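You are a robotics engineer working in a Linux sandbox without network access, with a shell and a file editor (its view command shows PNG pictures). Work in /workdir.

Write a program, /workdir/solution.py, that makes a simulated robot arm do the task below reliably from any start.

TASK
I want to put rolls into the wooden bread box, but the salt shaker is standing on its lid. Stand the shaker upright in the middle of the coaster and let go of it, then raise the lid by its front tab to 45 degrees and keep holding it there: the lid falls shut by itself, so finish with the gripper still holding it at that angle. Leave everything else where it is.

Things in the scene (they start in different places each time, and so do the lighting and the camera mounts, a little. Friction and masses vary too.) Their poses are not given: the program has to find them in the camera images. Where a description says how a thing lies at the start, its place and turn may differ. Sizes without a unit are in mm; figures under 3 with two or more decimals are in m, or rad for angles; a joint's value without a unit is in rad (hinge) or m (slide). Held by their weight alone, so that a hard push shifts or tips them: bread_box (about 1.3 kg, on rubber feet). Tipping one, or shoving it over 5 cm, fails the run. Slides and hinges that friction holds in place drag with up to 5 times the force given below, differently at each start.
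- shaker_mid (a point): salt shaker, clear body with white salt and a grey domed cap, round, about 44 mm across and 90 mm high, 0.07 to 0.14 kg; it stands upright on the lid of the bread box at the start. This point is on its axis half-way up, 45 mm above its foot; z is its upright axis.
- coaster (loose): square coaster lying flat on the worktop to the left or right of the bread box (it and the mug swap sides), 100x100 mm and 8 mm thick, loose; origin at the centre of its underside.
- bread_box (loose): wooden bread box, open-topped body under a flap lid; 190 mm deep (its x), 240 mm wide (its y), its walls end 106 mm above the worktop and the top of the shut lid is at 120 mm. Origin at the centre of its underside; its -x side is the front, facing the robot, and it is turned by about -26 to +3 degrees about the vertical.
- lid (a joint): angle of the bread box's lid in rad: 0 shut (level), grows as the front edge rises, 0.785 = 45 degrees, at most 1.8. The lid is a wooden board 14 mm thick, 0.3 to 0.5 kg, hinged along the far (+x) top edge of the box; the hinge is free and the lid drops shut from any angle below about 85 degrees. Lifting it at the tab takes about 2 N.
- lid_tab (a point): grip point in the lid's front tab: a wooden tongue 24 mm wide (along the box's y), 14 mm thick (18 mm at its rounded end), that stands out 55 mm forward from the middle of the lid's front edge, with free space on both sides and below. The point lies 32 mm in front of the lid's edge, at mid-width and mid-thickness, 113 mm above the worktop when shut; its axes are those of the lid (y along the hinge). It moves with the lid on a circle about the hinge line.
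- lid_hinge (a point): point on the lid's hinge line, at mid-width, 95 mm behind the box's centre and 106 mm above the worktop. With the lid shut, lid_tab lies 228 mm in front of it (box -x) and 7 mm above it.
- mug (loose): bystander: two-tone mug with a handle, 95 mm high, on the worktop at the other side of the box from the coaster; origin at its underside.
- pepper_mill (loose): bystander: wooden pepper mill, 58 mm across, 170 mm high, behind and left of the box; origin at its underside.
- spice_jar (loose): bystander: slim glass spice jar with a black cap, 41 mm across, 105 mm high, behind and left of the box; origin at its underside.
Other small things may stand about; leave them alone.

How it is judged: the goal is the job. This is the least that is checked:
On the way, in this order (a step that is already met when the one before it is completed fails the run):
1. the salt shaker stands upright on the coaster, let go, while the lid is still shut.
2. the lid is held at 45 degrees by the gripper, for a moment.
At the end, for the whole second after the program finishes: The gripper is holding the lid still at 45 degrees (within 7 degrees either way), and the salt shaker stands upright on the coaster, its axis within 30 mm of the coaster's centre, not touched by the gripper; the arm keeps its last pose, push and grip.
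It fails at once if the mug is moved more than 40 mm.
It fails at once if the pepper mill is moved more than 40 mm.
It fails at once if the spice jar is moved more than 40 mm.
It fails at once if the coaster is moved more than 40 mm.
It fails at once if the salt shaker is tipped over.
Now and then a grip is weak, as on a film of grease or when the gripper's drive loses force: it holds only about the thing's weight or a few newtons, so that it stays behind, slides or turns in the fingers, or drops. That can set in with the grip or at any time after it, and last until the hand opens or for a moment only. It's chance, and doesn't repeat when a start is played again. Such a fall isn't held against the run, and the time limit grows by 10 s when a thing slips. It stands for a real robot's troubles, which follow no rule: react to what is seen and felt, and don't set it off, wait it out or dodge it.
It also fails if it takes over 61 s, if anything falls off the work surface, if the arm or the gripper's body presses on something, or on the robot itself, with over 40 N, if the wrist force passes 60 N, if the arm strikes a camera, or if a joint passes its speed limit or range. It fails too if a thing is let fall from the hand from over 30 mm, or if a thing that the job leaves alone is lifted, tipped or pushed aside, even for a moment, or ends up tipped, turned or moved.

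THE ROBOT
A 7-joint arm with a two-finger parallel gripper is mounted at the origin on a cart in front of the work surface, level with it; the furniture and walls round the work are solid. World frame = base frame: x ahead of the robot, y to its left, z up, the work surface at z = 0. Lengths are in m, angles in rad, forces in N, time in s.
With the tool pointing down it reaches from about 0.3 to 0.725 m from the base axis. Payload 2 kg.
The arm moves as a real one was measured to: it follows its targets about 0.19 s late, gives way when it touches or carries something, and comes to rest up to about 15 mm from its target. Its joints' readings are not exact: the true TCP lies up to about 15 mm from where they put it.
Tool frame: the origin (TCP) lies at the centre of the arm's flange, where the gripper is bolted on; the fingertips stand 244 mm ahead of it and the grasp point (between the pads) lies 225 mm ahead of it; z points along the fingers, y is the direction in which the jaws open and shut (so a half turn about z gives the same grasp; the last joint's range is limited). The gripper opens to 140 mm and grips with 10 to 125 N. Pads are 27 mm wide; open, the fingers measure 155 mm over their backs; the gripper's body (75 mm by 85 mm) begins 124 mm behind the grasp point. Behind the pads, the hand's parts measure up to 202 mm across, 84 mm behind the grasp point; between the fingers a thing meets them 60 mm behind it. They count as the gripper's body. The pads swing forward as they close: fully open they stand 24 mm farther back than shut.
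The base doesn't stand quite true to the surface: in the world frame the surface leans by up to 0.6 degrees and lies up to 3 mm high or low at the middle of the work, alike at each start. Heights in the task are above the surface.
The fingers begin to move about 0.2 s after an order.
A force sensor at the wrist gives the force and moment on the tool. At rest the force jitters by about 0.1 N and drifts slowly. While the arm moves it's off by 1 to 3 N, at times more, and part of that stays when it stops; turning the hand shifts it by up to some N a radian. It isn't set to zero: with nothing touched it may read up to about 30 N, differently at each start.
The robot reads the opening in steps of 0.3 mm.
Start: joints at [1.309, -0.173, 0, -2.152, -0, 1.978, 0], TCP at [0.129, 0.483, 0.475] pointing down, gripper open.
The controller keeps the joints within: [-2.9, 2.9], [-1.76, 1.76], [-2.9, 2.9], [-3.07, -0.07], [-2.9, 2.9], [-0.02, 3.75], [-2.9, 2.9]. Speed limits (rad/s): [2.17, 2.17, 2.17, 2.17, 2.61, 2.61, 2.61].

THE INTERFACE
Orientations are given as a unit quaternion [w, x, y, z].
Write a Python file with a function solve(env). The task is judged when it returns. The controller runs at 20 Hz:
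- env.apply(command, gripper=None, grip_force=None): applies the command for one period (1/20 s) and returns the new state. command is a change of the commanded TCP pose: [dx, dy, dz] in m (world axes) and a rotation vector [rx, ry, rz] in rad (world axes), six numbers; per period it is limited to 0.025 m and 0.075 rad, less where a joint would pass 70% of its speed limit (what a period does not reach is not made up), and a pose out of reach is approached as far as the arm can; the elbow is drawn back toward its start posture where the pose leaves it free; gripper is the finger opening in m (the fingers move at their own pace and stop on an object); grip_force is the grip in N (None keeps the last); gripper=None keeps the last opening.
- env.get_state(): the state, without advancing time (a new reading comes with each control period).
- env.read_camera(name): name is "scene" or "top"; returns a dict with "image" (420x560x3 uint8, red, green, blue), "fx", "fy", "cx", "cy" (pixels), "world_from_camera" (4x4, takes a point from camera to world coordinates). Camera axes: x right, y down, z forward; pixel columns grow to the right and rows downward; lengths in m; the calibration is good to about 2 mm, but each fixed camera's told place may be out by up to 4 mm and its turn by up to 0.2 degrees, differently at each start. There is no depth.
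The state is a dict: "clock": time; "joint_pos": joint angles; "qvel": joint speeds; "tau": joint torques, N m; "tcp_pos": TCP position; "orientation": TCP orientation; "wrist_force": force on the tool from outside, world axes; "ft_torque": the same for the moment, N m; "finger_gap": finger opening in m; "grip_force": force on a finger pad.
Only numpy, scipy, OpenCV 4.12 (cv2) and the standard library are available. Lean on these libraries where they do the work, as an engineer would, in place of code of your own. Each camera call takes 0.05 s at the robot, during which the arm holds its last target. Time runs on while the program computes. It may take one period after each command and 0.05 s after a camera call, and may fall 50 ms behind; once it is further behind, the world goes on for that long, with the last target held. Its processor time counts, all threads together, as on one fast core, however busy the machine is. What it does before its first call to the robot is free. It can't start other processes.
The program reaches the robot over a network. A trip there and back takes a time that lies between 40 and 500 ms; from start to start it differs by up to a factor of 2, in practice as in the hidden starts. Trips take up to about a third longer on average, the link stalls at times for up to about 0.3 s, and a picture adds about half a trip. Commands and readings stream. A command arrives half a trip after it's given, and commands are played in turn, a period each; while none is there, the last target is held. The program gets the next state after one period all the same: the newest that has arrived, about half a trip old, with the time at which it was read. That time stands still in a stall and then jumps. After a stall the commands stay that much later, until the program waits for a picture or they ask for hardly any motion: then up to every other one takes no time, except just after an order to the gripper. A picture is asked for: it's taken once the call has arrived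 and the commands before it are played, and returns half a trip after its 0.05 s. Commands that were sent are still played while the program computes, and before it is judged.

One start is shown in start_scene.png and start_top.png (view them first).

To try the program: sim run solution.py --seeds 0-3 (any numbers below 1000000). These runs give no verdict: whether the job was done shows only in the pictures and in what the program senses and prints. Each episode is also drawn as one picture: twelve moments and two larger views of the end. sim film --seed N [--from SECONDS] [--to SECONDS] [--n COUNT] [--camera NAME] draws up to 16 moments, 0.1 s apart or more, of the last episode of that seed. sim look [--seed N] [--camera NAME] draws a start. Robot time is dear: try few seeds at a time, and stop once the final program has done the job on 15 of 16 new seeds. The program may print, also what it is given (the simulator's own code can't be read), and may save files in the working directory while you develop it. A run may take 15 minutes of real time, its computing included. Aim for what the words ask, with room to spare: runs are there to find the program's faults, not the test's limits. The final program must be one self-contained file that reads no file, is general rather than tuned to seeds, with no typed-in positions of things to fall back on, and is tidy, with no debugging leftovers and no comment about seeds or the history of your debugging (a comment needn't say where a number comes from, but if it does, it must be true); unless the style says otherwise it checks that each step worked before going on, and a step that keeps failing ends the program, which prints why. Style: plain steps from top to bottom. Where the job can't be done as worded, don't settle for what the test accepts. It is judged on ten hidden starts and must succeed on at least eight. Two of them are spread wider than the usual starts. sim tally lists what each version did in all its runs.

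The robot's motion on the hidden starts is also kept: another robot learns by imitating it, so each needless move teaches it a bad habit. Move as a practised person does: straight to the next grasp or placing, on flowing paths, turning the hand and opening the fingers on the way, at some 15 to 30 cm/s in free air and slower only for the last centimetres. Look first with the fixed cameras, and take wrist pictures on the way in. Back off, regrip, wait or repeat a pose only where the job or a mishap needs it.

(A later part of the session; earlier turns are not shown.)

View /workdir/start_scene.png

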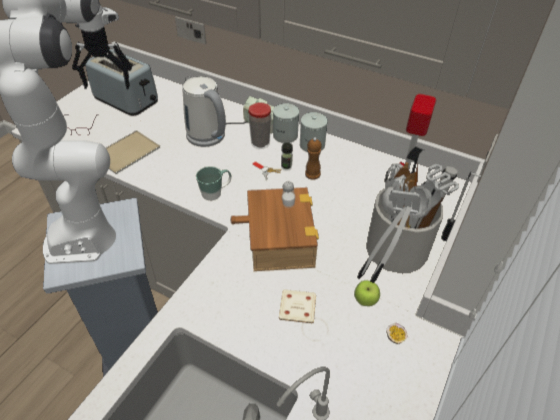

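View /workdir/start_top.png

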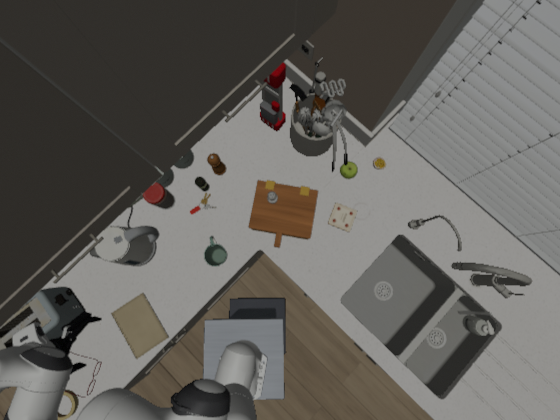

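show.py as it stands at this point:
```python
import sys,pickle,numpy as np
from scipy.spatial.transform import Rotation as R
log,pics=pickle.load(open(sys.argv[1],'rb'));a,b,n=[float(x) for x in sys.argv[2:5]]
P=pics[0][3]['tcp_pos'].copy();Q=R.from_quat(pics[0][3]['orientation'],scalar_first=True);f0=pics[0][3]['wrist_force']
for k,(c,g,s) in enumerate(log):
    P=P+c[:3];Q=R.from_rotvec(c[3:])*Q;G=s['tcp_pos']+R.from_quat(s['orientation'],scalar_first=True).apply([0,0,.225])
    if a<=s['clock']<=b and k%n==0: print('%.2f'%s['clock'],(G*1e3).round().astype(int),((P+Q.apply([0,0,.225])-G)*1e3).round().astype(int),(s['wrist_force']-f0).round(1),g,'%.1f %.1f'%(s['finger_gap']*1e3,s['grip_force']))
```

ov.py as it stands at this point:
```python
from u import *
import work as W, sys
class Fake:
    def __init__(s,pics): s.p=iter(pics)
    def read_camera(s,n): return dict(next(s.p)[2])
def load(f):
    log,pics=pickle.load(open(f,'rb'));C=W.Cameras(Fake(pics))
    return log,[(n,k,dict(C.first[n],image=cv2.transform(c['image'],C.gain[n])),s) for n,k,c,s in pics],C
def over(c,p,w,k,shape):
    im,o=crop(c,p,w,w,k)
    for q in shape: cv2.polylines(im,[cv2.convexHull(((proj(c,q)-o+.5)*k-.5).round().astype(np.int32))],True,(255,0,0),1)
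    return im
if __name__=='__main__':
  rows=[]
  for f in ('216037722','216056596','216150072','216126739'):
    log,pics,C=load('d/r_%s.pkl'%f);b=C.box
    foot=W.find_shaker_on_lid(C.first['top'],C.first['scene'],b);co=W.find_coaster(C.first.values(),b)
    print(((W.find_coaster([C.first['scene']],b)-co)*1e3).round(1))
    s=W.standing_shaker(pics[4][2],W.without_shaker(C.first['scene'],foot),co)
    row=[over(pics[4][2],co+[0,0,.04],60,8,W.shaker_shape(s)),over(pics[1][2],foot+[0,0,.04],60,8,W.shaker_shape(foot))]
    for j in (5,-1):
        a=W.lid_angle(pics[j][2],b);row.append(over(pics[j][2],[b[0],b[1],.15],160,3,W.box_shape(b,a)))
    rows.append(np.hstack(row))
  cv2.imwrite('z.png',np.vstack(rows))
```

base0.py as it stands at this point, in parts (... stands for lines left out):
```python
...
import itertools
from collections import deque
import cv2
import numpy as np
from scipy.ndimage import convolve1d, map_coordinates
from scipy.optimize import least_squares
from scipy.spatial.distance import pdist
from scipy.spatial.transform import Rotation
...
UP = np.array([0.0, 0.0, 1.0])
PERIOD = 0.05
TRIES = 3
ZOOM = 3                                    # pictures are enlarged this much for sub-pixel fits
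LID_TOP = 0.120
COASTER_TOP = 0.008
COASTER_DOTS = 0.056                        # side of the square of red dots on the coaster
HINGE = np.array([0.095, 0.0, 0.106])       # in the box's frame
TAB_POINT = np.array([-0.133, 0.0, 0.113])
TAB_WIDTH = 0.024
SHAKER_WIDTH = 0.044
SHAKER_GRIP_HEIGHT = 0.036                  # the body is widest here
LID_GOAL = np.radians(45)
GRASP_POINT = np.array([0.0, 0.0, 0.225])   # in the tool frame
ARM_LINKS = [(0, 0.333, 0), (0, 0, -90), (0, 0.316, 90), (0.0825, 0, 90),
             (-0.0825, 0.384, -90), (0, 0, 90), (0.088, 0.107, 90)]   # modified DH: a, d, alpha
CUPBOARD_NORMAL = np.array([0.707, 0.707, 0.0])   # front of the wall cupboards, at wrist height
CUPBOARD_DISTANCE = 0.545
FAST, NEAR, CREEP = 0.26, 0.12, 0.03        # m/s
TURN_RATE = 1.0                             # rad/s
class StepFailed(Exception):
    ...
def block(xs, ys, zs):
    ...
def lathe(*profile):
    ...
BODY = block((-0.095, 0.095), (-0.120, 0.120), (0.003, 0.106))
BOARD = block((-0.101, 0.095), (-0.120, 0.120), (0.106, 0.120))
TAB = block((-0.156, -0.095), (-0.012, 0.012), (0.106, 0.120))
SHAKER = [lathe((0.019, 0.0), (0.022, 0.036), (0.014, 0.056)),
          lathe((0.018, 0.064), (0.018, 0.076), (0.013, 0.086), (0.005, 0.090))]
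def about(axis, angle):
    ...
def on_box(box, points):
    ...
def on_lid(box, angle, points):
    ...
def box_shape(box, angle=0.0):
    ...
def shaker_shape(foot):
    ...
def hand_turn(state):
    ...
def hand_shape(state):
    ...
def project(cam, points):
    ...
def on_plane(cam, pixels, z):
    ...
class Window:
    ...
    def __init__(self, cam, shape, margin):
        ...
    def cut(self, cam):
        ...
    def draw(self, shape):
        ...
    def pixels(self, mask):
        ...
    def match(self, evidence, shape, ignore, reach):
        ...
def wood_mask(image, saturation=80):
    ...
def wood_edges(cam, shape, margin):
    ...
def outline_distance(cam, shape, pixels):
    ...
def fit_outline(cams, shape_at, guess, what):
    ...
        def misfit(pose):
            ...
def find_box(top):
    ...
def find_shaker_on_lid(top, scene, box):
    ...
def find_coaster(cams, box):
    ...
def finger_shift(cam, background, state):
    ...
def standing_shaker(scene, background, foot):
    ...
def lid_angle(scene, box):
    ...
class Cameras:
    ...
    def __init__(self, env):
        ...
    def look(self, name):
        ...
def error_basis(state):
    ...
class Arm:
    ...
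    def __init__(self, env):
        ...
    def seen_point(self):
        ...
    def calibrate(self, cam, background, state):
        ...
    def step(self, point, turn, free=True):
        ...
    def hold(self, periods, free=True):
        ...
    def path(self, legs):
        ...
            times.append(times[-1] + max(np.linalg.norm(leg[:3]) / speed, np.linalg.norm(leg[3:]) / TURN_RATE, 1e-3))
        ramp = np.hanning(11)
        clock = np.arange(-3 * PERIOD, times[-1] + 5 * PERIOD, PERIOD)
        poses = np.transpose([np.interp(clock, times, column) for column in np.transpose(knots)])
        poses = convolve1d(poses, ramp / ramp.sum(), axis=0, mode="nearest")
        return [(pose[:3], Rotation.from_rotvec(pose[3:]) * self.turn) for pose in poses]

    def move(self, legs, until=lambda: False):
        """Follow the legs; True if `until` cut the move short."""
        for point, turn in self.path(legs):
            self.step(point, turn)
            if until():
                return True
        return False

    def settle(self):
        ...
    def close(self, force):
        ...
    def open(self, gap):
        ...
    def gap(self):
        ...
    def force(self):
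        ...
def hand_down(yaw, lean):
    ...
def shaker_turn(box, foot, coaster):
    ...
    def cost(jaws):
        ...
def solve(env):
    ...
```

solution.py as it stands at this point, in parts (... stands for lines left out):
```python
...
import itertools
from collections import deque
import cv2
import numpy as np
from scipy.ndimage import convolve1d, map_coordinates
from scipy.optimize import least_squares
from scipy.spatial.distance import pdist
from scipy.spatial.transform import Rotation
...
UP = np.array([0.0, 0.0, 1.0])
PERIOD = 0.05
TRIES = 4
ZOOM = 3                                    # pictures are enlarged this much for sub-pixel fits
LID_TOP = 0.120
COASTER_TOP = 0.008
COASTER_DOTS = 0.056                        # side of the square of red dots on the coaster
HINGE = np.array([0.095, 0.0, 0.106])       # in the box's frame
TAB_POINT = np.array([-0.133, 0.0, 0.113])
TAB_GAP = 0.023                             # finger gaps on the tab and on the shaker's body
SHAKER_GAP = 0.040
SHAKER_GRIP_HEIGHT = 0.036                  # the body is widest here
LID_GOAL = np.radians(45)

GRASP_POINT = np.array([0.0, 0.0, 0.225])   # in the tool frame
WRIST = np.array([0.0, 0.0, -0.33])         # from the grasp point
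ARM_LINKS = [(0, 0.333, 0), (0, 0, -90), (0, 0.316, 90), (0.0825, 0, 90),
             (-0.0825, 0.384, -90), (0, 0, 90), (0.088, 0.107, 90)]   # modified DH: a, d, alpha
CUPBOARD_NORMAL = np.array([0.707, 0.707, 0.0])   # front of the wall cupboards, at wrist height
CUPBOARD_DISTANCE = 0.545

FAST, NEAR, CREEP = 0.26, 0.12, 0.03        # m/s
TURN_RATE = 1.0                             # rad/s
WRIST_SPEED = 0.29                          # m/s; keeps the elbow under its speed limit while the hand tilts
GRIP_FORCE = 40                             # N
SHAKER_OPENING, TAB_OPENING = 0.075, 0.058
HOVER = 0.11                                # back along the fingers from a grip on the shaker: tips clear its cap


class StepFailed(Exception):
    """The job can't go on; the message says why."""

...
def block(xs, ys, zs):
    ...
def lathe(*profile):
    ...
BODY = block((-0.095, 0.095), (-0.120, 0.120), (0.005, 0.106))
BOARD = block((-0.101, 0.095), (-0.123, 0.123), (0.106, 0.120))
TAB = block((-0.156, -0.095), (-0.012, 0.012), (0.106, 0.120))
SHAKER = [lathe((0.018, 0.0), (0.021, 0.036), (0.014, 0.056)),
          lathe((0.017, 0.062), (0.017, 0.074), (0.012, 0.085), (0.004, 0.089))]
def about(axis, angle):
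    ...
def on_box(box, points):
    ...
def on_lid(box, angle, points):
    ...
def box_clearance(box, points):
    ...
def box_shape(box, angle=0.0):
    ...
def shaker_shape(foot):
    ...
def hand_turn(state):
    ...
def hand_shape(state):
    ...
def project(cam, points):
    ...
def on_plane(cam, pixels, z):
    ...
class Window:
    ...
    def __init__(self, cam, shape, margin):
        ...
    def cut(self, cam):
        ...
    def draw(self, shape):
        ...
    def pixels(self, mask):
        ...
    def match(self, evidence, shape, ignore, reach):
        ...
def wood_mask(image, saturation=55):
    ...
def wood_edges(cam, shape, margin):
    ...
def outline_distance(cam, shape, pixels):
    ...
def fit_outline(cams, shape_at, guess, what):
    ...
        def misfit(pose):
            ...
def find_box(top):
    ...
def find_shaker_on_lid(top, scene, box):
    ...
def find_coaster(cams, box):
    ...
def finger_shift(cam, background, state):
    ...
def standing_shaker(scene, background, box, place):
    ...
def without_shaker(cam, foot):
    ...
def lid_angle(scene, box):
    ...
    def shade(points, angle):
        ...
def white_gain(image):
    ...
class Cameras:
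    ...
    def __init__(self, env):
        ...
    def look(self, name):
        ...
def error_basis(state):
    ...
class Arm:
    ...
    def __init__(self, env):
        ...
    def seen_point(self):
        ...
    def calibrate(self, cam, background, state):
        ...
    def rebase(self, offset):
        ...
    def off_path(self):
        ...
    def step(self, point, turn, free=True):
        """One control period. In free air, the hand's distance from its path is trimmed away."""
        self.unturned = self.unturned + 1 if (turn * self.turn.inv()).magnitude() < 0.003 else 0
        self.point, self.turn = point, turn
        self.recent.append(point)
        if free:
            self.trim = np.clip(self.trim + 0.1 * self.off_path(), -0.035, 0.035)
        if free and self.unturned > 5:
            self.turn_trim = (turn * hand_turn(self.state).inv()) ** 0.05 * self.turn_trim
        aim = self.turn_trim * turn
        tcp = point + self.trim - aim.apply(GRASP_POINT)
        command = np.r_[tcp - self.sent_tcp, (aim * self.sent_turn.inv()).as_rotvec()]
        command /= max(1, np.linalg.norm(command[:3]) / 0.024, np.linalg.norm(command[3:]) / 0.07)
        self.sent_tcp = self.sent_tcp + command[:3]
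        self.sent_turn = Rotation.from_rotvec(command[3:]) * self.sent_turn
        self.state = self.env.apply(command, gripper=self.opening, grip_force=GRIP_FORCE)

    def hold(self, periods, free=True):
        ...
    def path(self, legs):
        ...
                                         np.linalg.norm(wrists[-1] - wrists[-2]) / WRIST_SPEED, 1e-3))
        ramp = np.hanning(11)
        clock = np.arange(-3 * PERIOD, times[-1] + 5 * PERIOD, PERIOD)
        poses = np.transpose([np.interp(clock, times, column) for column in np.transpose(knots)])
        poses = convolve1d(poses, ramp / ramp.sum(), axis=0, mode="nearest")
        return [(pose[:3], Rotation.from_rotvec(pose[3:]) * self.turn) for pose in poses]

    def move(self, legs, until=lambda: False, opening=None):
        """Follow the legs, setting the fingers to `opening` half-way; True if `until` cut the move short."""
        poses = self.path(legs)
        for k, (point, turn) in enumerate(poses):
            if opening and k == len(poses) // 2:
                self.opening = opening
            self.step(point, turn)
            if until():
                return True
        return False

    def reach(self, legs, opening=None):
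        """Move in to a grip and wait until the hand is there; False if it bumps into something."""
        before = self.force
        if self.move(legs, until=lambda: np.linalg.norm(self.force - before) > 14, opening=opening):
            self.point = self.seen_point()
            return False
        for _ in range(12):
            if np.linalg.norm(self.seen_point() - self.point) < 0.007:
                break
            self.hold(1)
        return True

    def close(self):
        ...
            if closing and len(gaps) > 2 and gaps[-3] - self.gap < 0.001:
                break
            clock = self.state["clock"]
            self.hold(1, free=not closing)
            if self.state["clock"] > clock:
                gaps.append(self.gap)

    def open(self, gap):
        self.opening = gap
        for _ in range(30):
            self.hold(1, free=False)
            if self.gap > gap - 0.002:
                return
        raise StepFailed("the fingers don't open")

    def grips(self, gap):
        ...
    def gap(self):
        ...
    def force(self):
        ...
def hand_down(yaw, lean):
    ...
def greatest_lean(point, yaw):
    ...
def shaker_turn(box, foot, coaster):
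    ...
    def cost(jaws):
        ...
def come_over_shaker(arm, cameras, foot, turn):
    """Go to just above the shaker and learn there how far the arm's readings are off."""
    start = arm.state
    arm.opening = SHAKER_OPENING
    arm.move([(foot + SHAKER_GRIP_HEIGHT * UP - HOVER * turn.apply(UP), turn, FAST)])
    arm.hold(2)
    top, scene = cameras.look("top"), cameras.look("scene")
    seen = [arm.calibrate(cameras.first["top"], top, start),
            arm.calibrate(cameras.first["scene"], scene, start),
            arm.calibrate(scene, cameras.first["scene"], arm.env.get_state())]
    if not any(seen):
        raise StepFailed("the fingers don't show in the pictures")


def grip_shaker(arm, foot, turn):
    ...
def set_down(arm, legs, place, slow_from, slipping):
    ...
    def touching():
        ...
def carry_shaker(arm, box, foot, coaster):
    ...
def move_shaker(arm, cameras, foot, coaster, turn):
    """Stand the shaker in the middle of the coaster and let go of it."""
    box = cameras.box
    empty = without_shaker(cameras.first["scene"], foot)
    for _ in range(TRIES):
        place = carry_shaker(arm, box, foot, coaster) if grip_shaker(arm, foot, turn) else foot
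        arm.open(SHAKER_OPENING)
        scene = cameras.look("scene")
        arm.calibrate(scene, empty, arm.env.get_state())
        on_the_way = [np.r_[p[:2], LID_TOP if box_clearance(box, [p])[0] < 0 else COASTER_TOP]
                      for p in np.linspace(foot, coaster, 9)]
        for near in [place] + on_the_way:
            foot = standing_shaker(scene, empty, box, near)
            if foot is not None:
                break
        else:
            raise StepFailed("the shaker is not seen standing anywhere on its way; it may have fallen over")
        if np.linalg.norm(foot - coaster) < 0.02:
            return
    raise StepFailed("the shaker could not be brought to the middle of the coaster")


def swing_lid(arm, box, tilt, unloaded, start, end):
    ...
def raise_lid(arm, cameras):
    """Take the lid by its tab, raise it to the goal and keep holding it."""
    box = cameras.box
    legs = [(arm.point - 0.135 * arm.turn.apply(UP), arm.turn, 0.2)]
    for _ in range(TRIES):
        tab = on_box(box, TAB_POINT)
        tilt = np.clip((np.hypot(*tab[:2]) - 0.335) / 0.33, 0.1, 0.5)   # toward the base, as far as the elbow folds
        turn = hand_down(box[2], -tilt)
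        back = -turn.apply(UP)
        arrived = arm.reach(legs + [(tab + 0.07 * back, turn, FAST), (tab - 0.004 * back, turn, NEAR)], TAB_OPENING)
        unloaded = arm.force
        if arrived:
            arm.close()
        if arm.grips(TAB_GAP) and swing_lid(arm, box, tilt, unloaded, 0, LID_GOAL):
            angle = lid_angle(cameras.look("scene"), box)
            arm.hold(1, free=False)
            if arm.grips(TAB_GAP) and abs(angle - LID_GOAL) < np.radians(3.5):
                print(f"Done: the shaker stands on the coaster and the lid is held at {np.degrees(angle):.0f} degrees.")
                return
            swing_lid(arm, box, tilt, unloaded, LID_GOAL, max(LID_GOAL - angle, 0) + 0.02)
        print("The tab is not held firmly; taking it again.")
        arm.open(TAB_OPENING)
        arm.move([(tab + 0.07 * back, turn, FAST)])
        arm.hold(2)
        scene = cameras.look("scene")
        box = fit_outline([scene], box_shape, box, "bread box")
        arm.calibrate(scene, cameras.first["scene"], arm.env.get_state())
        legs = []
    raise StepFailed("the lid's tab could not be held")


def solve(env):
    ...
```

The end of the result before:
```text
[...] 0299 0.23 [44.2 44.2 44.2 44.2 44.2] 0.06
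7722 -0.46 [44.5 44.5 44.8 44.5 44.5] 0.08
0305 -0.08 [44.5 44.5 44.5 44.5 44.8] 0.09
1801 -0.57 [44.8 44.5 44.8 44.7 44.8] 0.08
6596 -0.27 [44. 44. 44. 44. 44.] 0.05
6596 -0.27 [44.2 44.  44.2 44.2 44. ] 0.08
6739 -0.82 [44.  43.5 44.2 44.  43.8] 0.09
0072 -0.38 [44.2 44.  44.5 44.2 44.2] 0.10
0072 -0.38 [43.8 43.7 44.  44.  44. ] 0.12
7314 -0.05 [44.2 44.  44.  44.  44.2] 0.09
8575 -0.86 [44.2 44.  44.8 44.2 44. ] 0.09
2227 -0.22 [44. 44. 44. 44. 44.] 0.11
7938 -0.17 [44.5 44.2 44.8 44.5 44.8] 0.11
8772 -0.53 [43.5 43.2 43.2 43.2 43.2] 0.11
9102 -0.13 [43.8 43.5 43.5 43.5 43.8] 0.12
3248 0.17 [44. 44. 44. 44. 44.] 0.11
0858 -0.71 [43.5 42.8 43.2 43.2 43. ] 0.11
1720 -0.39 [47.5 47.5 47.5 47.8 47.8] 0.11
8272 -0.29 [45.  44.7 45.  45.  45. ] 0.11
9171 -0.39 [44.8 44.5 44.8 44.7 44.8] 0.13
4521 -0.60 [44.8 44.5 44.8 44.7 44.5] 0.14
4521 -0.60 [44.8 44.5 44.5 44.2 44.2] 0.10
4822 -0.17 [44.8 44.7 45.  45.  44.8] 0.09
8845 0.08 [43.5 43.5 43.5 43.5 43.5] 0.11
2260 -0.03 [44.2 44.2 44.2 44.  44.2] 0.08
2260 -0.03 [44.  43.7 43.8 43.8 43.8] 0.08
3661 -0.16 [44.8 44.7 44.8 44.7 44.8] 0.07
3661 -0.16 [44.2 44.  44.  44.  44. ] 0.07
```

```bash
cd /workdir; cp work.py solution.py; grep -n -i -e dbg -e seed solution.py; awk 'length>120' solution.py; sim run solution.py --seeds 300-307 | grep -v -e drawn -e printed
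```

```text
seed 300: ran (22.82 s)
  peaks (forces smoothed over 0.04 s; joint_speed as a share of its limit): {'wrist_N': 35.04, 'joint_speed': 0.58}
    The shaker slips in the fingers; putting it down.
    The tab is not held firmly; taking it again.
    Done: the shaker stands on the coaster and the lid is held at 44 degrees.
seed 301: ran (18.0 s)
  peaks (forces smoothed over 0.04 s; joint_speed as a share of its limit): {'wrist_N': 10.0, 'joint_speed': 0.46}
    Done: the shaker stands on the coaster and the lid is held at 42 degrees.
seed 302: ran (18.47 s)
  peaks (forces smoothed over 0.04 s; joint_speed as a share of its limit): {'wrist_N': 6.43, 'joint_speed': 0.53}
    Done: the shaker stands on the coaster and the lid is held at 44 degrees.
seed 303: ran (18.14 s)
  peaks (forces smoothed over 0.04 s; joint_speed as a share of its limit): {'wrist_N': 10.9, 'joint_speed': 0.56}
    Done: the shaker stands on the coaster and the lid is held at 45 degrees.
seed 304: ran (18.34 s)
  peaks (forces smoothed over 0.04 s; joint_speed as a share of its limit): {'wrist_N': 7.96, 'joint_speed': 0.56}
    Done: the shaker stands on the coaster and the lid is held at 44 degrees.
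seed 305: ran (18.21 s)
  peaks (forces smoothed over 0.04 s; joint_speed as a share of its limit): {'wrist_N': 7.43, 'joint_speed': 0.53}
    Done: the shaker stands on the coaster and the lid is held at 44 degrees.
seed 306: ran (19.15 s)
  peaks (forces smoothed over 0.04 s; joint_speed as a share of its limit): {'wrist_N': 6.66, 'joint_speed': 0.57}
    Done: the shaker stands on the coaster and the lid is held at 43 degrees.
seed 307: ran (17.62 s)
  peaks (forces smoothed over 0.04 s; joint_speed as a share of its limit): {'wrist_N': 11.01, 'joint_speed': 0.52}
    Done: the shaker stands on the coaster and the lid is held at 43 degrees.
8 run
```

```bash
cd /workdir; sim film --seed 300 --from 6 --to 12 --n 16; sim film --seed 300 --from 12.5 --to 20 --n 16; cp pics/film_*_300.png z.png; cp $(ls -t pics/part*300.png | tail -1) z1.png; cp $(ls -t pics/part*300.png | head -1) z2.png
```

View /workdir/z.png

View /workdir/z1.png

View /workdir/z2.png

```text
picture: /workdir/pics/part_3_300.png
picture: /workdir/pics/part_4_300.png
```

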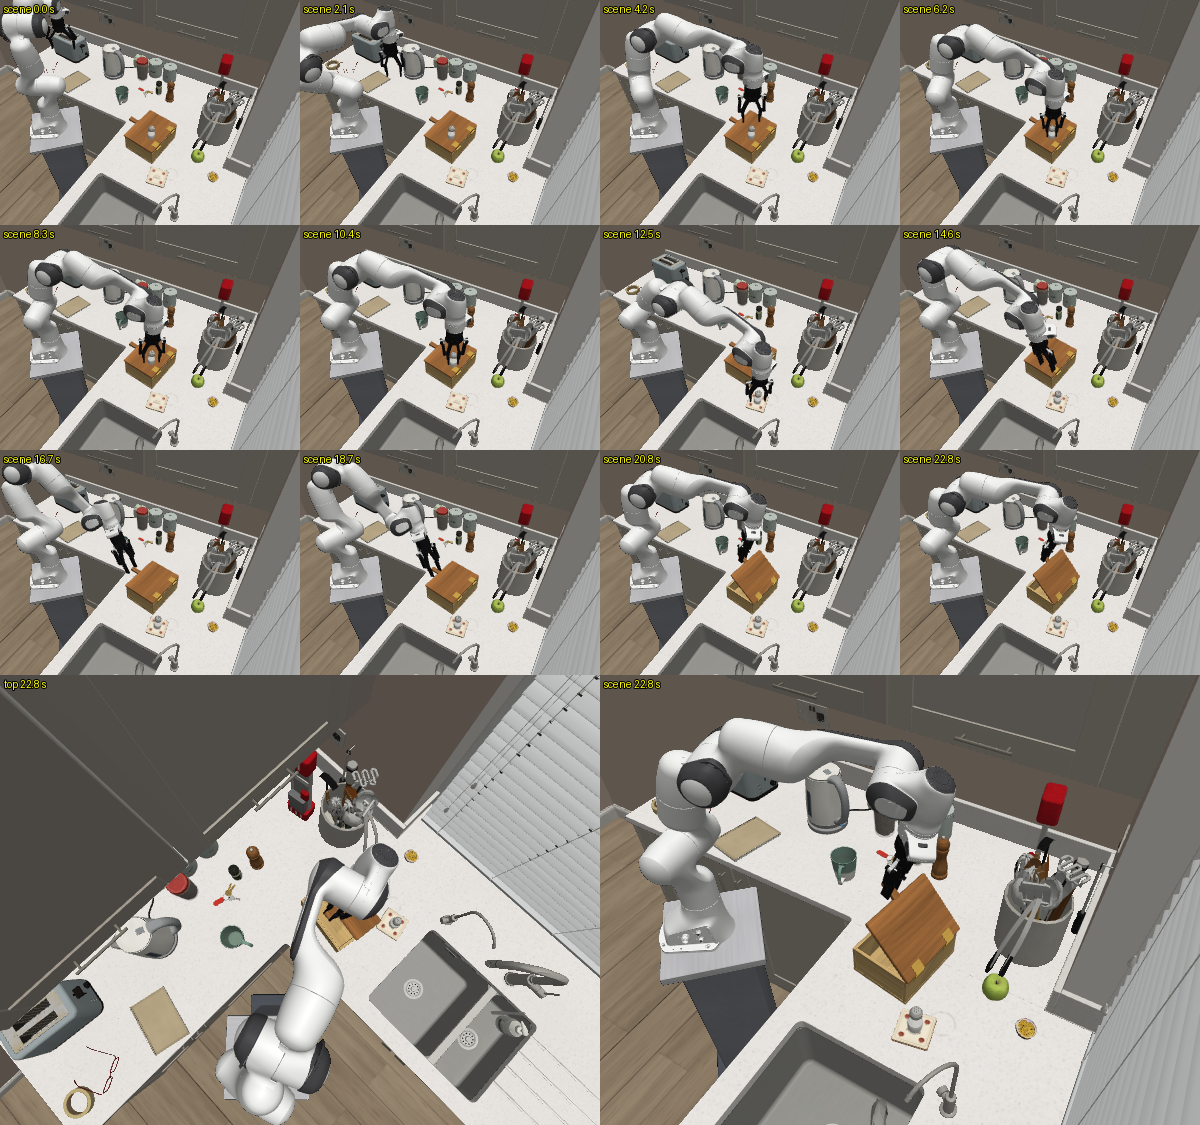

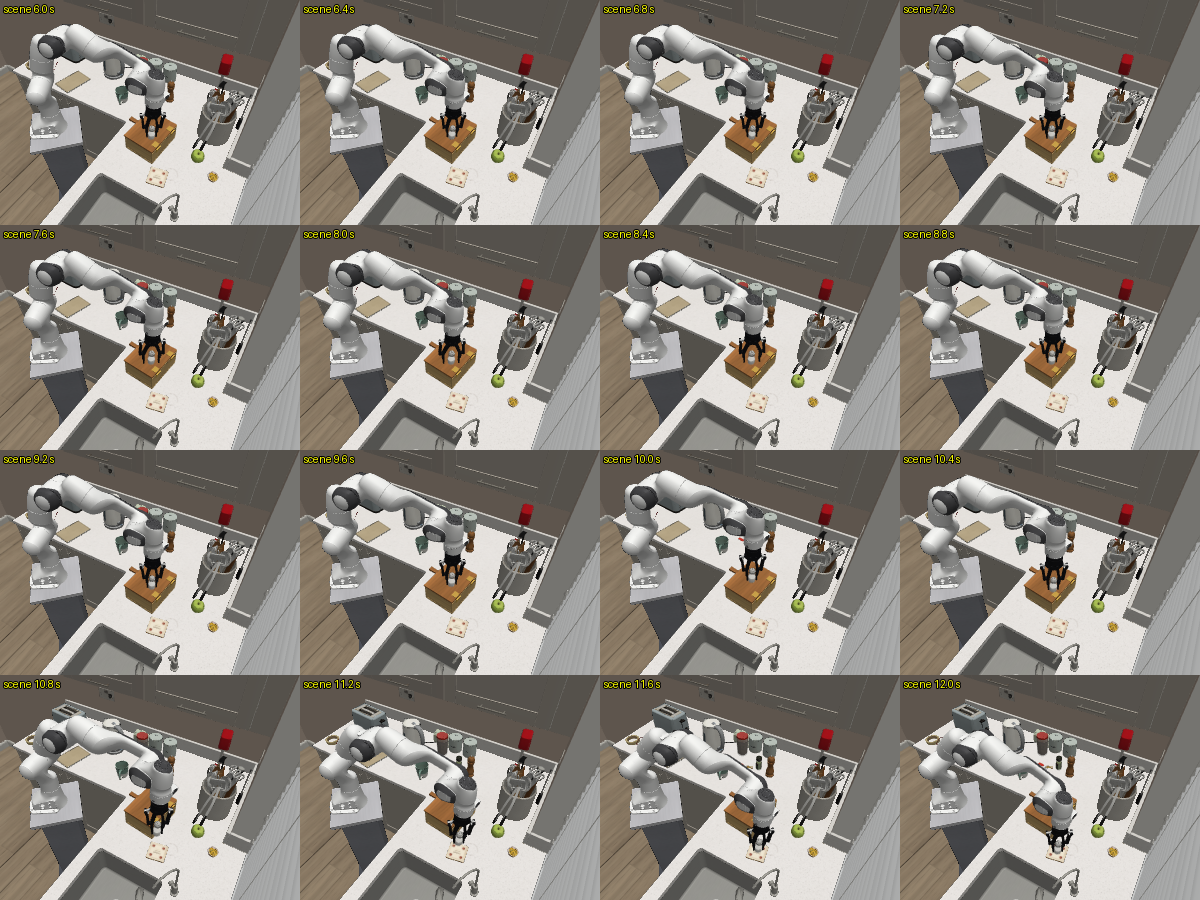

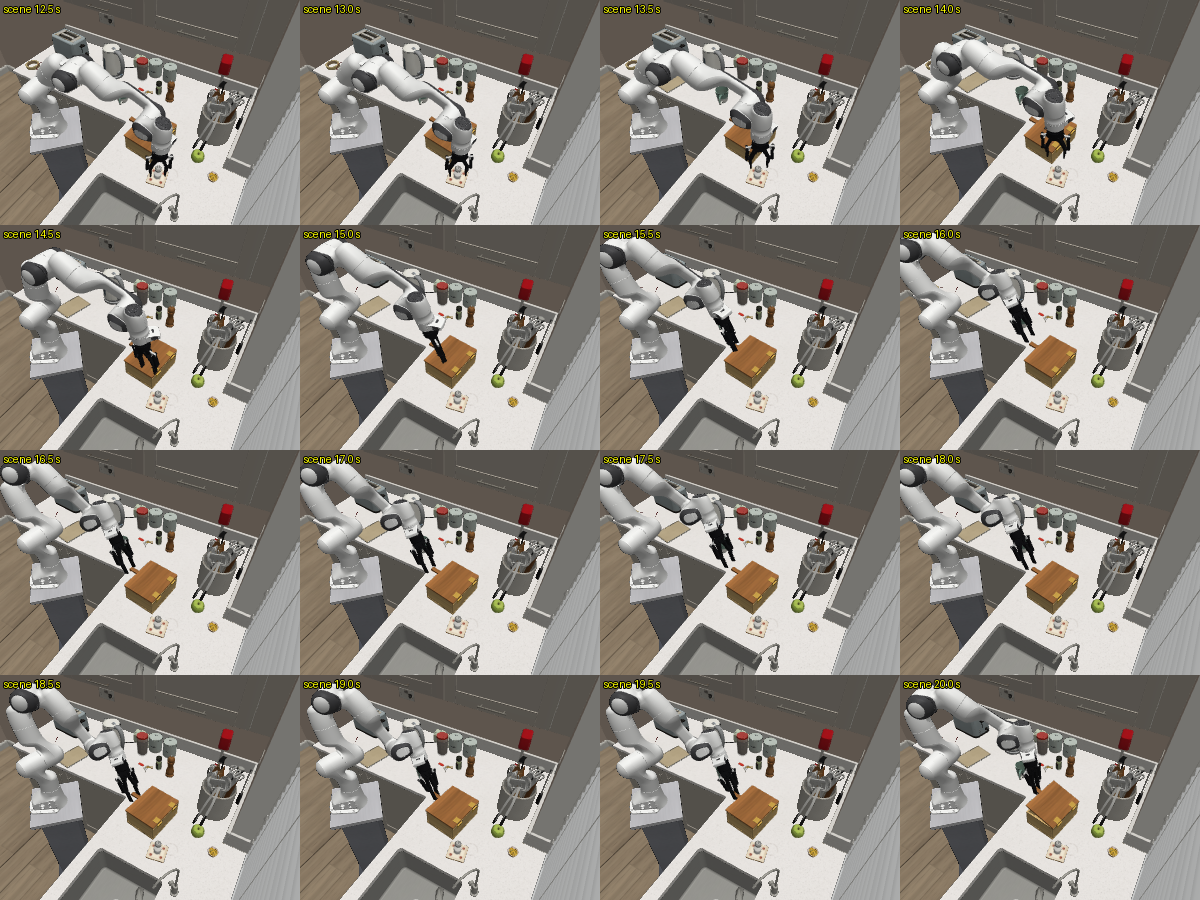

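```bash
cd /workdir; cat solution.py harness.py probe.py > dev.py; sim run dev.py --seeds 300-301 | grep -v -e drawn | tee out.txt; f=$(grep -o 'd/r_.*pkl' out.txt | head -1); python3 show.py $f 5.6 7.4 1; echo; python3 show.py $f 11 19 2;  f=$(grep -o 'd/r_.*pkl' out.txt | tail -1); echo; python3 show.py $f 12 19 3
```

```text
seed 300: ran (20.06 s)
  peaks (forces smoothed over 0.04 s; joint_speed as a share of its limit): {'wrist_N': 35.32, 'joint_speed': 0.58}
  printed:
    DBG standing_shaker [ 2.4 -5.   0. ]
    The tab is not held firmly; taking it again.
    DBG lid_angle 44.5
    Done: the shaker stands on the coaster and the lid is held at 44 degrees.
    d/r_218661665.pkl
seed 301: ran (18.0 s)
  peaks (forces smoothed over 0.04 s; joint_speed as a share of its limit): {'wrist_N': 10.0, 'joint_speed': 0.46}
  printed:
    DBG standing_shaker [ 4.2 -5.5  0. ]
    DBG lid_angle 42.2
    Done: the shaker stands on the coaster and the lid is held at 42 degrees.
    d/r_218652907.pkl
2 run
5.62 [ 522 -330  160] [ 5  0 -3] [ 0.1 -0.2 -1.1] 0.075 74.9 0.0
5.67 [ 523 -329  159] [ 5  0 -2] [-0.3 -0.8 -0.6] 0.0 74.9 0.0
5.72 [ 523 -329  158] [ 4  0 -1] [ 0.2 -0.3  0.2] 0.0 74.9 0.0
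5.78 [ 524 -329  157] [4 0 0] [ 0.2 -0.  -0. ] 0.0 74.9 0.0
5.83 [ 524 -330  157] [3 0 0] [ 0.2 -0.3 -0.1] 0.0 74.9 0.0
5.88 [ 525 -330  157] [3 0 0] [ 0.5 -0.9  0.2] 0.0 73.9 0.0
5.92 [ 525 -330  156] [2 0 1] [ 0.5 -0.8  0.2] 0.0 62.9 0.0
5.97 [ 526 -330  156] [2 0 1] [ 0.3 -0.7  0.2] 0.0 50.6 0.0
6.03 [ 526 -330  156] [1 0 1] [-3.7  0.1  8.3] 0.0 40.1 39.9
6.08 [ 527 -330  157] [1 0 0] [ 0.4 -0.4  0. ] 0.0 40.1 39.4
6.12 [ 527 -330  156] [1 0 1] [ 0.2 -0.2 -1.2] 0.0 40.1 39.4
6.17 [ 527 -330  156] [0 0 1] [-0.7 -0.5  2.1] 0.0 40.1 39.6
6.22 [ 527 -330  156] [0 0 1] [-0.7 -1.1  2. ] 0.0 40.1 39.6
6.28 [ 527 -330  156] [0 0 2] [-0.5 -1.1  1.7] 0.0 40.1 39.6
6.33 [ 527 -330  156] [-1  0  4] [-0.5 -1.   1.8] 0.0 40.1 39.6
6.38 [ 527 -330  156] [-1 -1  6] [-0.7 -0.8  1. ] 0.0 40.1 39.5
6.42 [ 528 -329  156] [-2 -1  9] [-0.4 -0.9 -0.1] 0.0 40.1 39.5
6.47 [ 528 -329  156] [-2 -1 13] [-0.1 -0.5 -1.1] 0.0 40.1 39.4
6.53 [ 528 -329  156] [-3 -2 16] [-0.3 -0.4 -1.3] 0.0 40.1 39.4
6.58 [ 528 -329  157] [-4 -2 20] [-0.2 -0.1 -0.9] 0.0 40.1 39.4
6.62 [ 529 -329  158] [-4 -2 23] [-0.6 -0.2 -1.9] 0.0 40.1 39.4
6.67 [ 529 -329  160] [-5 -2 25] [-1.5 -0.7 -1. ] 0.0 40.1 39.4
6.72 [ 530 -329  163] [-6 -2 26] [-0.5 -0.4 -1.4] 0.0 40.1 39.4
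6.78 [ 530 -330  166] [-7 -1 27] [ 0.7 -0.8 -0.6] 0.0 40.1 39.4
6.83 [ 531 -331  170] [-8 -1 27] [ 0.1  0.2 -0.5] 0.0 40.1 39.4
6.88 [ 531 -331  174] [-9  0 28] [ 0.4 -0.1 -0.6] 0.0 40.1 39.4
6.92 [ 531 -332  178] [-10   0  28] [ 0.7 -0.8 -0.6] 0.0 40.1 39.4
6.97 [ 530 -331  182] [-10   0  29] [ 0.2 -0.9 -1.4] 0.0 40.1 39.4
7.03 [ 529 -331  186] [-10   0  30] [ 0.2 -0.9 -1.1] 0.0 40.1 39.4
7.08 [ 529 -331  191] [-9 -2 30] [-0.4  0.3 -1.2] 0.0 40.1 39.4
7.12 [ 528 -331  196] [-9 -6 29] [-0.1 -0.4 -1. ] 0.0 40.1 39.4
7.17 [ 527 -331  201] [ -9 -12  26] [ 0.8  0.1 -2.6] 0.0 40.1 39.4
7.22 [ 526 -331  206] [ -9 -20  22] [-0.3  0.1 -1.9] 0.0 40.1 39.4
7.28 [ 526 -332  210] [-10 -30  17] [-0.2 -0.4 -0.5] 0.0 40.1 39.4
7.33 [ 525 -334  215] [-10 -40  11] [-0.4  0.5 -0. ] 0.0 40.1 39.4
7.38 [ 524 -338  219] [-10 -48   5] [ 1.3  0.5 -0.8] 0.0 40.1 39.4

11.09 [ 507 -498  175] [-16  43   1] [ 0.2 -1.4  0.3] 0.075 74.9 0.0
11.19 [ 503 -488  176] [-15  48  -1] [ 0.1 -1.8  0.8] 0.075 74.9 0.0
11.29 [ 501 -475  175] [-16  50   1] [-0.3 -1.1 -1.9] 0.075 74.9 0.0
11.39 [ 499 -460  173] [-17  51   3] [-1.1 -1.2 -0.2] 0.075 74.9 0.0
11.49 [ 497 -443  171] [-18  50   5] [-0.8 -1.5 -1. ] 0.075 74.9 0.0
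11.59 [ 495 -427  171] [-18  49   6] [ 0.3  0.4 -0.1] 0.075 74.9 0.0
11.69 [ 492 -411  172] [-19  48   6] [-1.7 -1.4  0.1] 0.075 74.9 0.0
11.79 [ 488 -395  173] [-18  48   6] [-0.  -0.8  0.6] 0.075 74.9 0.0
11.89 [ 485 -379  175] [-18  47   5] [-0.4 -1.1 -1. ] 0.075 74.9 0.0
11.99 [ 482 -362  175] [-18  46   5] [0.9 0.7 1.1] 0.058 74.9 0.0
12.09 [ 479 -345  176] [-18  45   4] [ 0.2 -2.1 -1.2] 0.058 74.9 0.0
12.19 [ 477 -328  176] [-19  43   4] [-0.1 -3.1 -0.5] 0.058 62.9 0.0
12.29 [ 474 -310  176] [-20  40   4] [-0.9 -0.7  0.2] 0.058 58.1 0.0
12.39 [ 472 -292  176] [-20  38   4] [-1.3 -1.4  0.9] 0.058 58.1 0.0
12.49 [ 469 -274  176] [-21  35   5] [-0.1  0.2  0.6] 0.058 58.1 0.0
12.59 [ 467 -255  176] [-23  32   5] [-2.5  2.7 -0.2] 0.058 58.1 0.0
12.69 [ 464 -238  177] [-23  29   5] [-1.2  0.6  2.7] 0.058 58.1 0.0
12.79 [ 460 -220  177] [-23  28   5] [-2.6 -1.   0.4] 0.058 58.1 0.0
12.89 [ 455 -203  177] [-22  26   5] [-4.3 -0.9 -0.3] 0.058 58.1 0.0
12.99 [ 452 -187  177] [-20  23   4] [-3.6  0.9  0.2] 0.058 58.1 0.0
13.09 [ 449 -171  177] [-19  16   0] [-1.3  0.2 -1.4] 0.058 58.1 0.0
13.19 [ 447 -157  178] [-15   3  -8] [-1.6  0.9 -1.1] 0.058 58.1 0.0
13.29 [ 444 -148  175] [ -9 -11 -17] [-1.6  1.5  0.6] 0.058 58.1 0.0
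13.39 [ 439 -145  170] [  0 -19 -22] [-2.4  1.2  0.3] 0.058 58.1 0.0
13.49 [ 437 -150  164] [  8 -19 -27] [-2.1  1.1 -0.6] 0.058 58.1 0.0
13.59 [ 437 -159  157] [ 13 -14 -29] [-1.2  2.   0.3] 0.058 58.1 0.0
13.69 [ 438 -167  147] [ 16  -7 -27] [-1.5  1.4 -0.5] 0.058 58.1 0.0
13.79 [ 445 -171  145] [-2 -2 -8] [-14.2  12.2  21.3] 0.058 58.1 13.5
13.89 [ 450 -172  146] [-13   2   4] [-15.4  13.3  22.7] 0.058 58.1 14.5
13.99 [ 450 -172  147] [-14   8   9] [-3.   4.2  1.1] 0.058 58.1 1.5
14.09 [ 448 -172  147] [-13  17  19] [-1.3  0.7 -0.2] 0.058 58.1 0.0
14.19 [ 446 -171  148] [-11  24  28] [-2.  -0.9 -0.3] 0.058 58.1 0.0
14.29 [ 444 -164  150] [-9 20 30] [-1.1 -0.1 -1.6] 0.058 58.1 0.0
14.39 [ 445 -156  156] [-11  11  24] [-0.8  1.3 -0.6] 0.058 58.1 0.0
14.49 [ 447 -150  163] [-13   4  17] [-0.7  1.   0.5] 0.058 58.1 0.0
14.70 [ 446 -147  169] [-12   1  12] [-1.4  0.8  0.2] 0.058 58.1 0.0
14.80 [ 446 -148  170] [-9  0 10] [-1.3  0.9 -0.9] 0.058 58.1 0.0
14.90 [ 446 -149  170] [-3 -3  5] [-1.  -0.  -0.3] 0.058 58.1 0.0
15.00 [ 446 -149  170] [ 2 -7 -2] [-1.6  0.3 -0.8] 0.058 58.1 0.0
15.10 [ 446 -151  169] [  7  -9 -11] [-2.   0.6 -0.2] 0.058 58.1 0.0
15.20 [ 448 -155  165] [ 10  -9 -16] [-1.2  1.3  0.6] 0.058 58.1 0.0
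15.30 [ 450 -160  157] [ 12  -8 -18] [-1.3  1.3 -0.7] 0.058 58.1 0.0
15.40 [ 453 -165  147] [ 15  -6 -17] [-2.   1.6  0.6] 0.058 58.1 0.0
15.50 [ 457 -170  137] [ 15  -3 -12] [-1.9 -0.2  0.6] 0.058 58.1 0.0
15.60 [ 461 -174  128] [13  1 -4] [-2.2 -0.6 -0.9] 0.058 58.1 0.0
15.70 [ 466 -176  120] [10  4  3] [-1.3  1.5 -1.6] 0.058 58.1 0.0
15.80 [ 470 -177  116] [8 5 8] [-1.2  1.1 -0.2] 0.058 58.1 0.0
15.90 [ 473 -176  115] [5 5 9] [-1.5  0.3  0. ] 0.0 58.1 0.0
16.00 [ 477 -175  115] [2 4 9] [-0.2  0.9 -0. ] 0.0 58.1 0.0
16.10 [ 478 -175  115] [-1  3  9] [-0.8  0.8 -0.3] 0.0 46.1 0.0
16.20 [ 478 -175  115] [-1  3  9] [-12.8  12.   15.5] 0.0 22.8 40.7
16.30 [ 479 -175  115] [-1  3  8] [-4.8  2.5  2.1] 0.0 22.8 38.8
16.40 [ 479 -175  115] [-2  4  9] [-5.4  2.6  2.4] 0.0 22.8 38.9
16.50 [ 479 -175  115] [-4  4 13] [-3.8  1.3  0.5] 0.0 22.8 38.7
16.60 [ 479 -175  116] [-4  4 21] [-2.2 -0.1 -2.7] 0.0 22.8 38.7
16.70 [ 478 -175  117] [-4  2 31] [ 0.3  1.2 -3.1] 0.0 22.8 38.8
16.80 [ 478 -176  123] [-2  2 37] [ 0.5  1.7 -1.1] 0.0 22.8 39.1
16.90 [ 479 -178  132] [ 0  2 39] [-0.6  1.8 -1.1] 0.0 22.8 39.1
17.00 [ 479 -180  144] [ 1  2 38] [-0.   0.1 -3.3] 0.0 22.8 39.0
17.10 [ 480 -183  158] [ 4  1 36] [ 4.5 -3.4 -4.7] 0.0 22.8 38.9
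17.20 [ 480 -185  169] [ 8 -2 36] [ 3.2 -1.2 -4.5] 0.0 22.8 39.0
17.30 [ 482 -189  179] [11 -3 36] [ 3.  -0.5 -4.4] 0.0 22.8 39.0
17.40 [ 484 -193  190] [14 -5 35] [ 1.  -1.2 -4.1] 0.0 22.8 39.1
17.50 [ 486 -197  200] [17 -7 34] [-1.3 -0.9 -2.6] 0.0 22.8 39.1
17.60 [ 489 -202  211] [18 -8 33] [-0.8 -0.5 -1.2] 0.0 22.8 39.2
17.70 [ 492 -207  221] [ 20 -10  33] [-1.5  0.2 -1.9] 0.0 22.8 39.2
17.80 [ 495 -213  231] [ 21 -11  32] [-1.8 -0.2 -1.7] 0.0 22.8 39.2
17.90 [ 498 -219  240] [ 22 -11  30] [-1.5  1.1 -2.5] 0.0 22.8 39.2
18.00 [ 502 -225  249] [ 21 -10  26] [-1.1 -0.4 -1. ] 0.0 22.8 39.2
18.10 [ 506 -231  257] [18 -6 20] [-1.  -1.  -0.6] 0.0 22.8 39.3
18.20 [ 509 -235  262] [15 -2 14] [-3.9 -0.1  1.4] 0.0 22.8 39.5
18.30 [ 512 -238  266] [11  1 11] [-5.   0.3  3.4] 0.0 22.8 39.6
18.40 [ 513 -240  268] [ 8  3 10] [-6.1  0.1  3.6] 0.0 22.8 39.6
18.50 [ 513 -241  268] [ 6  3 11] [-5.2  0.6  1.9] 0.0 22.8 39.6
18.72 [ 513 -241  269] [ 5  3 11] [-4.6  0.9  2.1] 0.0 22.8 39.6

12.10 [ 415 -331  178] [-23  47   5] [ 1.1  1.5 -1. ] 0.058 58.1 0.0
12.25 [ 407 -307  179] [-18  38  -1] [1.2 1.5 0.8] 0.058 58.1 0.0
12.40 [ 398 -285  177] [ -3  21 -13] [0.4 3.2 0.5] 0.058 58.1 0.0
12.55 [ 393 -271  170] [ 10   9 -22] [0.9 2.7 1. ] 0.058 58.1 0.0
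12.70 [ 396 -264  160] [ 17   3 -26] [0.8 1.  1.3] 0.058 58.1 0.0
12.85 [ 404 -260  148] [ 15  -1 -25] [1.1 1.  0. ] 0.058 58.1 0.0
13.00 [ 411 -257  133] [ 11  -6 -12] [ 1.6  1.5 -0.3] 0.058 58.1 0.0
13.15 [ 414 -255  122] [  9 -10  -1] [1.6 2.6 0. ] 0.058 58.1 0.0
13.30 [ 417 -258  119] [  8 -10   2] [ 1.5  0.7 -0.3] 0.058 58.1 0.0
13.45 [ 419 -262  121] [ 7 -7  0] [2.  2.  1.1] 0.058 58.1 0.0
13.60 [ 420 -264  122] [ 8 -5 -4] [1.7 0.6 0.8] 0.058 58.1 0.0
13.75 [ 422 -263  121] [ 7 -5 -5] [1.1 1.3 0.5] 0.0 58.1 0.0
13.90 [ 424 -263  119] [ 6 -5 -5] [ 1.4  1.2 -0.3] 0.0 58.1 0.0
14.05 [ 425 -262  116] [ 5 -6 -3] [-2.1  8.6  3.7] 0.0 25.3 3.2
14.20 [ 425 -261  116] [ 5 -6 -3] [-3.3  4.6  4. ] 0.0 22.4 39.0
14.35 [ 425 -261  116] [ 3 -4 -1] [-3.1  4.6  3.7] 0.0 22.4 39.0
14.50 [ 425 -261  116] [ 1 -2 10] [-3.1  4.2  3.7] 0.0 22.4 39.0
14.65 [ 425 -262  117] [ 2  0 26] [-0.3  4.1  0.9] 0.0 22.4 39.1
14.80 [ 426 -261  125] [ 3  1 36] [-3.   1.1  0.7] 0.0 22.4 39.2
14.95 [ 429 -261  144] [ 3  1 35] [-0.2 -1.6 -1.9] 0.0 22.4 39.0
15.10 [ 432 -260  162] [ 7  0 33] [ 3.  -2.6 -4. ] 0.0 22.4 39.0
15.25 [ 435 -257  180] [13 -3 31] [ 2.8 -0.9 -5.3] 0.0 22.4 39.0
15.40 [ 440 -255  197] [19 -5 29] [ 2.5 -0.2 -4.7] 0.0 22.4 39.1
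15.55 [ 447 -254  212] [23 -4 28] [ 2.6 -0.1 -3.7] 0.0 22.4 39.2
15.70 [ 456 -253  228] [27 -4 26] [-0.5  0.2 -2.3] 0.0 22.4 39.2
15.85 [ 466 -252  242] [27 -4 22] [-1.3 -0.3 -3.4] 0.0 22.4 39.3
16.00 [ 477 -250  256] [21 -5 14] [-0.3  1.9 -0.9] 0.0 22.4 39.4
16.15 [ 485 -249  264] [12 -5  5] [-2.8  2.3  0.8] 0.0 22.4 39.7
16.30 [ 489 -249  268] [ 6 -4  3] [-3.8  2.4  1.5] 0.0 22.4 39.8
16.45 [ 490 -250  269] [ 4 -2  4] [-3.2  2.9  0.5] 0.0 22.4 39.6
```

```bash
cd /workdir; cat > t14.py <<'E'
from ov import *
import sys
from scipy.spatial.transform import Rotation as R
np.set_printoptions(linewidth=200,suppress=True)
for f in sorted(glob.glob('d/r_*'))[int(sys.argv[1]):]:
    log,pics,C=load(f);b=C.box;ax=R.from_euler('z',b[2]).apply([0,1,0]);tab=W.on_box(b,W.TAB_POINT)
    P=pics[0][3]['tcp_pos'].copy();Q=W.hand_turn(pics[0][3]);G=[];K=[]
    for c,g,s in log:
        P=P+c[:3];Q=R.from_rotvec(c[3:])*Q;K.append(P+Q.apply([0,0,.225]));G.append(s['tcp_pos']+W.hand_turn(s).apply([0,0,.225]))
    G=np.array(G);K=np.array(K);gap=np.array([s['finger_gap'] for c,g,s in log])
    kg=np.where((abs(gap-.0228)<.001)&(G[:,2]<.13)&(np.linalg.norm(G-tab,axis=1)<.03))[0][0]+2
    k=np.where((G[:,2]<G[kg,2]+.033)&(np.linalg.norm((G-tab)[:,:2],axis=1)<.06))[0][0]
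    e=lambda X,j:((X[j]-G[kg])@ax*1e3).round().astype(int)
    print(f[-8:-4],'%.2f'%b[2],'hand',e(G,np.arange(k-6,k+7,3)),'cmd',e(K,np.arange(k-10,k+3,3)),'wait',kg-k)
E
python3 t14.py 2
```

```text
7722 -0.46 hand [-3 -5 -4 -2  0] cmd [-3 -3 -2  0  1] wait 28
0305 -0.08 hand [-1 -2 -2  0  2] cmd [-1  0  0  0  1] wait 28
1801 -0.57 hand [  0  -8 -15 -16 -12] cmd [-10 -10 -11  -8  -4] wait 28
6596 -0.27 hand [ 1 -1 -1 -1 -1] cmd [-2 -3 -2 -2 -2] wait 25
6739 -0.82 hand [-7 -6 -6 -5 -3] cmd [1 4 6 7 8] wait 19
0072 -0.38 hand [ 1 -4 -8 -8 -5] cmd [-5 -6 -6 -5 -2] wait 28
7314 -0.05 hand [0 0 0 2 4] cmd [1 2 2 2 3] wait 28
8575 -0.86 hand [ -5  -9 -11 -12 -11] cmd [-7 -8 -7 -5 -3] wait 21
2227 -0.22 hand [ 2 -1  0  4  6] cmd [2 1 2 4 5] wait 21
7938 -0.17 hand [ 0 -3 -6 -5 -1] cmd [-2 -2 -3 -1  1] wait 27
8772 -0.53 hand [-3 -6 -7 -8 -6] cmd [-4 -4 -2  0  2] wait 20
9102 -0.13 hand [ 3 -1  2  6  7] cmd [2 0 1 2 2] wait 22
3248 0.17 hand [5 0 1 3 4] cmd [1 0 1 1 1] wait 17
0858 -0.71 hand [ 0 -2 -3 -4 -4] cmd [-2 -2 -2 -1  0] wait 19
1720 -0.39 hand [-5 -7 -6 -4 -2] cmd [-6 -5 -4 -2  0] wait 23
8272 -0.29 hand [ -5  -7  -9 -10  -9] cmd [-8 -8 -8 -6 -4] wait 27
9171 -0.39 hand [-6 -9 -8 -6 -5] cmd [-8 -7 -6 -4 -1] wait 23
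4521 -0.60 hand [ -4  -7 -10  -9  -7] cmd [-8 -9 -9 -7 -5] wait 28
4822 -0.17 hand [ -6  -8 -10  -9  -6] cmd [-5 -5 -5 -3 -1] wait 28
8845 0.08 hand [-1 -3 -3 -1  1] cmd [1 0 1 2 2] wait 21
2260 -0.03 hand [15 10 13 13 10] cmd [ 8  5  5  3 -1] wait 18
3661 -0.16 hand [-5 -6 -6 -5 -3] cmd [-3 -3 -2 -1  1] wait 26
2907 0.17 hand [-4  2  5  7  8] cmd [2 2 2 1 0] wait 27
1665 -0.91 hand [-13 -21 -27 -22 -21] cmd [-25 -24 -24 -20 -27] wait 50
```

```bash
cd /workdir; python3 - <<'E'
s=open('solution.py').read()
def rep(a,b):
    global s
    assert s.count(a)==1,a
    s=s.replace(a,b)
rep('''        if free:
            self.trim = np.clip(self.trim + 0.1 * self.off_path(), -0.035, 0.035)
''','''        if free and self.unturned > 1:
            self.trim = np.clip(self.trim + 0.1 * self.off_path(), -0.035, 0.035)
        elif free:                          # a turning hand strays only while it turns: keep just the reading error
            self.trim = 0.9 * self.trim - 0.1 * error_basis(self.state) @ self.errors
''')
rep('''    def move(self, legs, until=lambda: False, opening=None):
        """Follow the legs, setting the fingers to `opening` half-way; True if `until` cut the move short."""
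        poses = self.path(legs)
        for k, (point, turn) in enumerate(poses):
            if opening and k == len(poses) // 2:
                self.opening = opening
''','''    def move(self, legs, until=lambda: False):
        """Follow the legs; True if `until` cut the move short."""
        for point, turn in self.path(legs):
''')
rep('def reach(self, legs, opening=None):','def reach(self, legs):')
rep(', opening=opening):','):')
rep('''    def open(self, gap):
        self.opening = gap
''','''    def open(self):
        self.opening = OPENING
''')
rep('self.gap > gap - 0.002','self.gap > OPENING - 0.002')
rep('SHAKER_OPENING, TAB_OPENING = 0.075, 0.058','OPENING = 0.075')
rep('arm.opening = SHAKER_OPENING','arm.opening = OPENING')
rep('arm.open(SHAKER_OPENING)','arm.open()');rep('arm.open(TAB_OPENING)','arm.open()')
rep(', TAB_OPENING)',')')
s=s.replace('tab + 0.07 * back','tab + 0.08 * back')
rep('''LID_GOAL = np.radians(45)
''','''LID_GOAL = np.radians(45)
LID_SAG = np.radians(1)                     # the arm stops about this far short under the lid's weight
''')
rep('unloaded, 0, LID_GOAL)','unloaded, 0, LID_GOAL + LID_SAG)')
open('solution.py','w').write(s)
E
cat solution.py harness.py probe.py > dev.py; sim run dev.py --seeds 300,301,5,214 | grep -v -e drawn -e printed; python3 t14.py -4
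```

```text
seed 300: ran (18.64 s)
  peaks (forces smoothed over 0.04 s; joint_speed as a share of its limit): {'wrist_N': 8.38, 'joint_speed': 0.6}
    DBG standing_shaker [ 2.4 -5.   0. ]
    DBG lid_angle 45.5
    Done: the shaker stands on the coaster and the lid is held at 46 degrees.
    d/r_218792823.pkl
seed 301: ran (18.4 s)
  peaks (forces smoothed over 0.04 s; joint_speed as a share of its limit): {'wrist_N': 9.88, 'joint_speed': 0.47}
    The shaker slips in the fingers; putting it down.
    DBG standing_shaker [ 4.9 -6.8  0. ]
    DBG lid_angle 43.5
    Done: the shaker stands on the coaster and the lid is held at 44 degrees.
    d/r_218823080.pkl
seed 5: ran (18.44 s, 0.07 s of it while the program computed)
  peaks (forces smoothed over 0.04 s; joint_speed as a share of its limit): {'wrist_N': 6.66, 'joint_speed': 0.59}
    DBG standing_shaker [ 2.5 -4.3  0. ]
    DBG lid_angle 46.0
    Done: the shaker stands on the coaster and the lid is held at 46 degrees.
    d/r_218794453.pkl
seed 214: ran (18.39 s)
  peaks (forces smoothed over 0.04 s; joint_speed as a share of its limit): {'wrist_N': 8.36, 'joint_speed': 0.56}
    DBG standing_shaker [ 1.6 -4.1  0. ]
    DBG lid_angle 44.8
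    Done: the shaker stands on the coaster and the lid is held at 45 degrees.
    d/r_218792694.pkl
4 run
2694 -0.03 hand [ 7  8 10 10  7] cmd [ 3  3  2  0 -3] wait 19
2823 -0.91 hand [  0 -10 -15 -17 -14] cmd [ -6  -9 -10  -8  -5] wait 21
4453 -0.57 hand [  2  -6 -13 -16 -13] cmd [-5 -8 -9 -8 -5] wait 21
3080 0.17 hand [-4  1  3  6  8] cmd [0 0 1 1 0] wait 23
```

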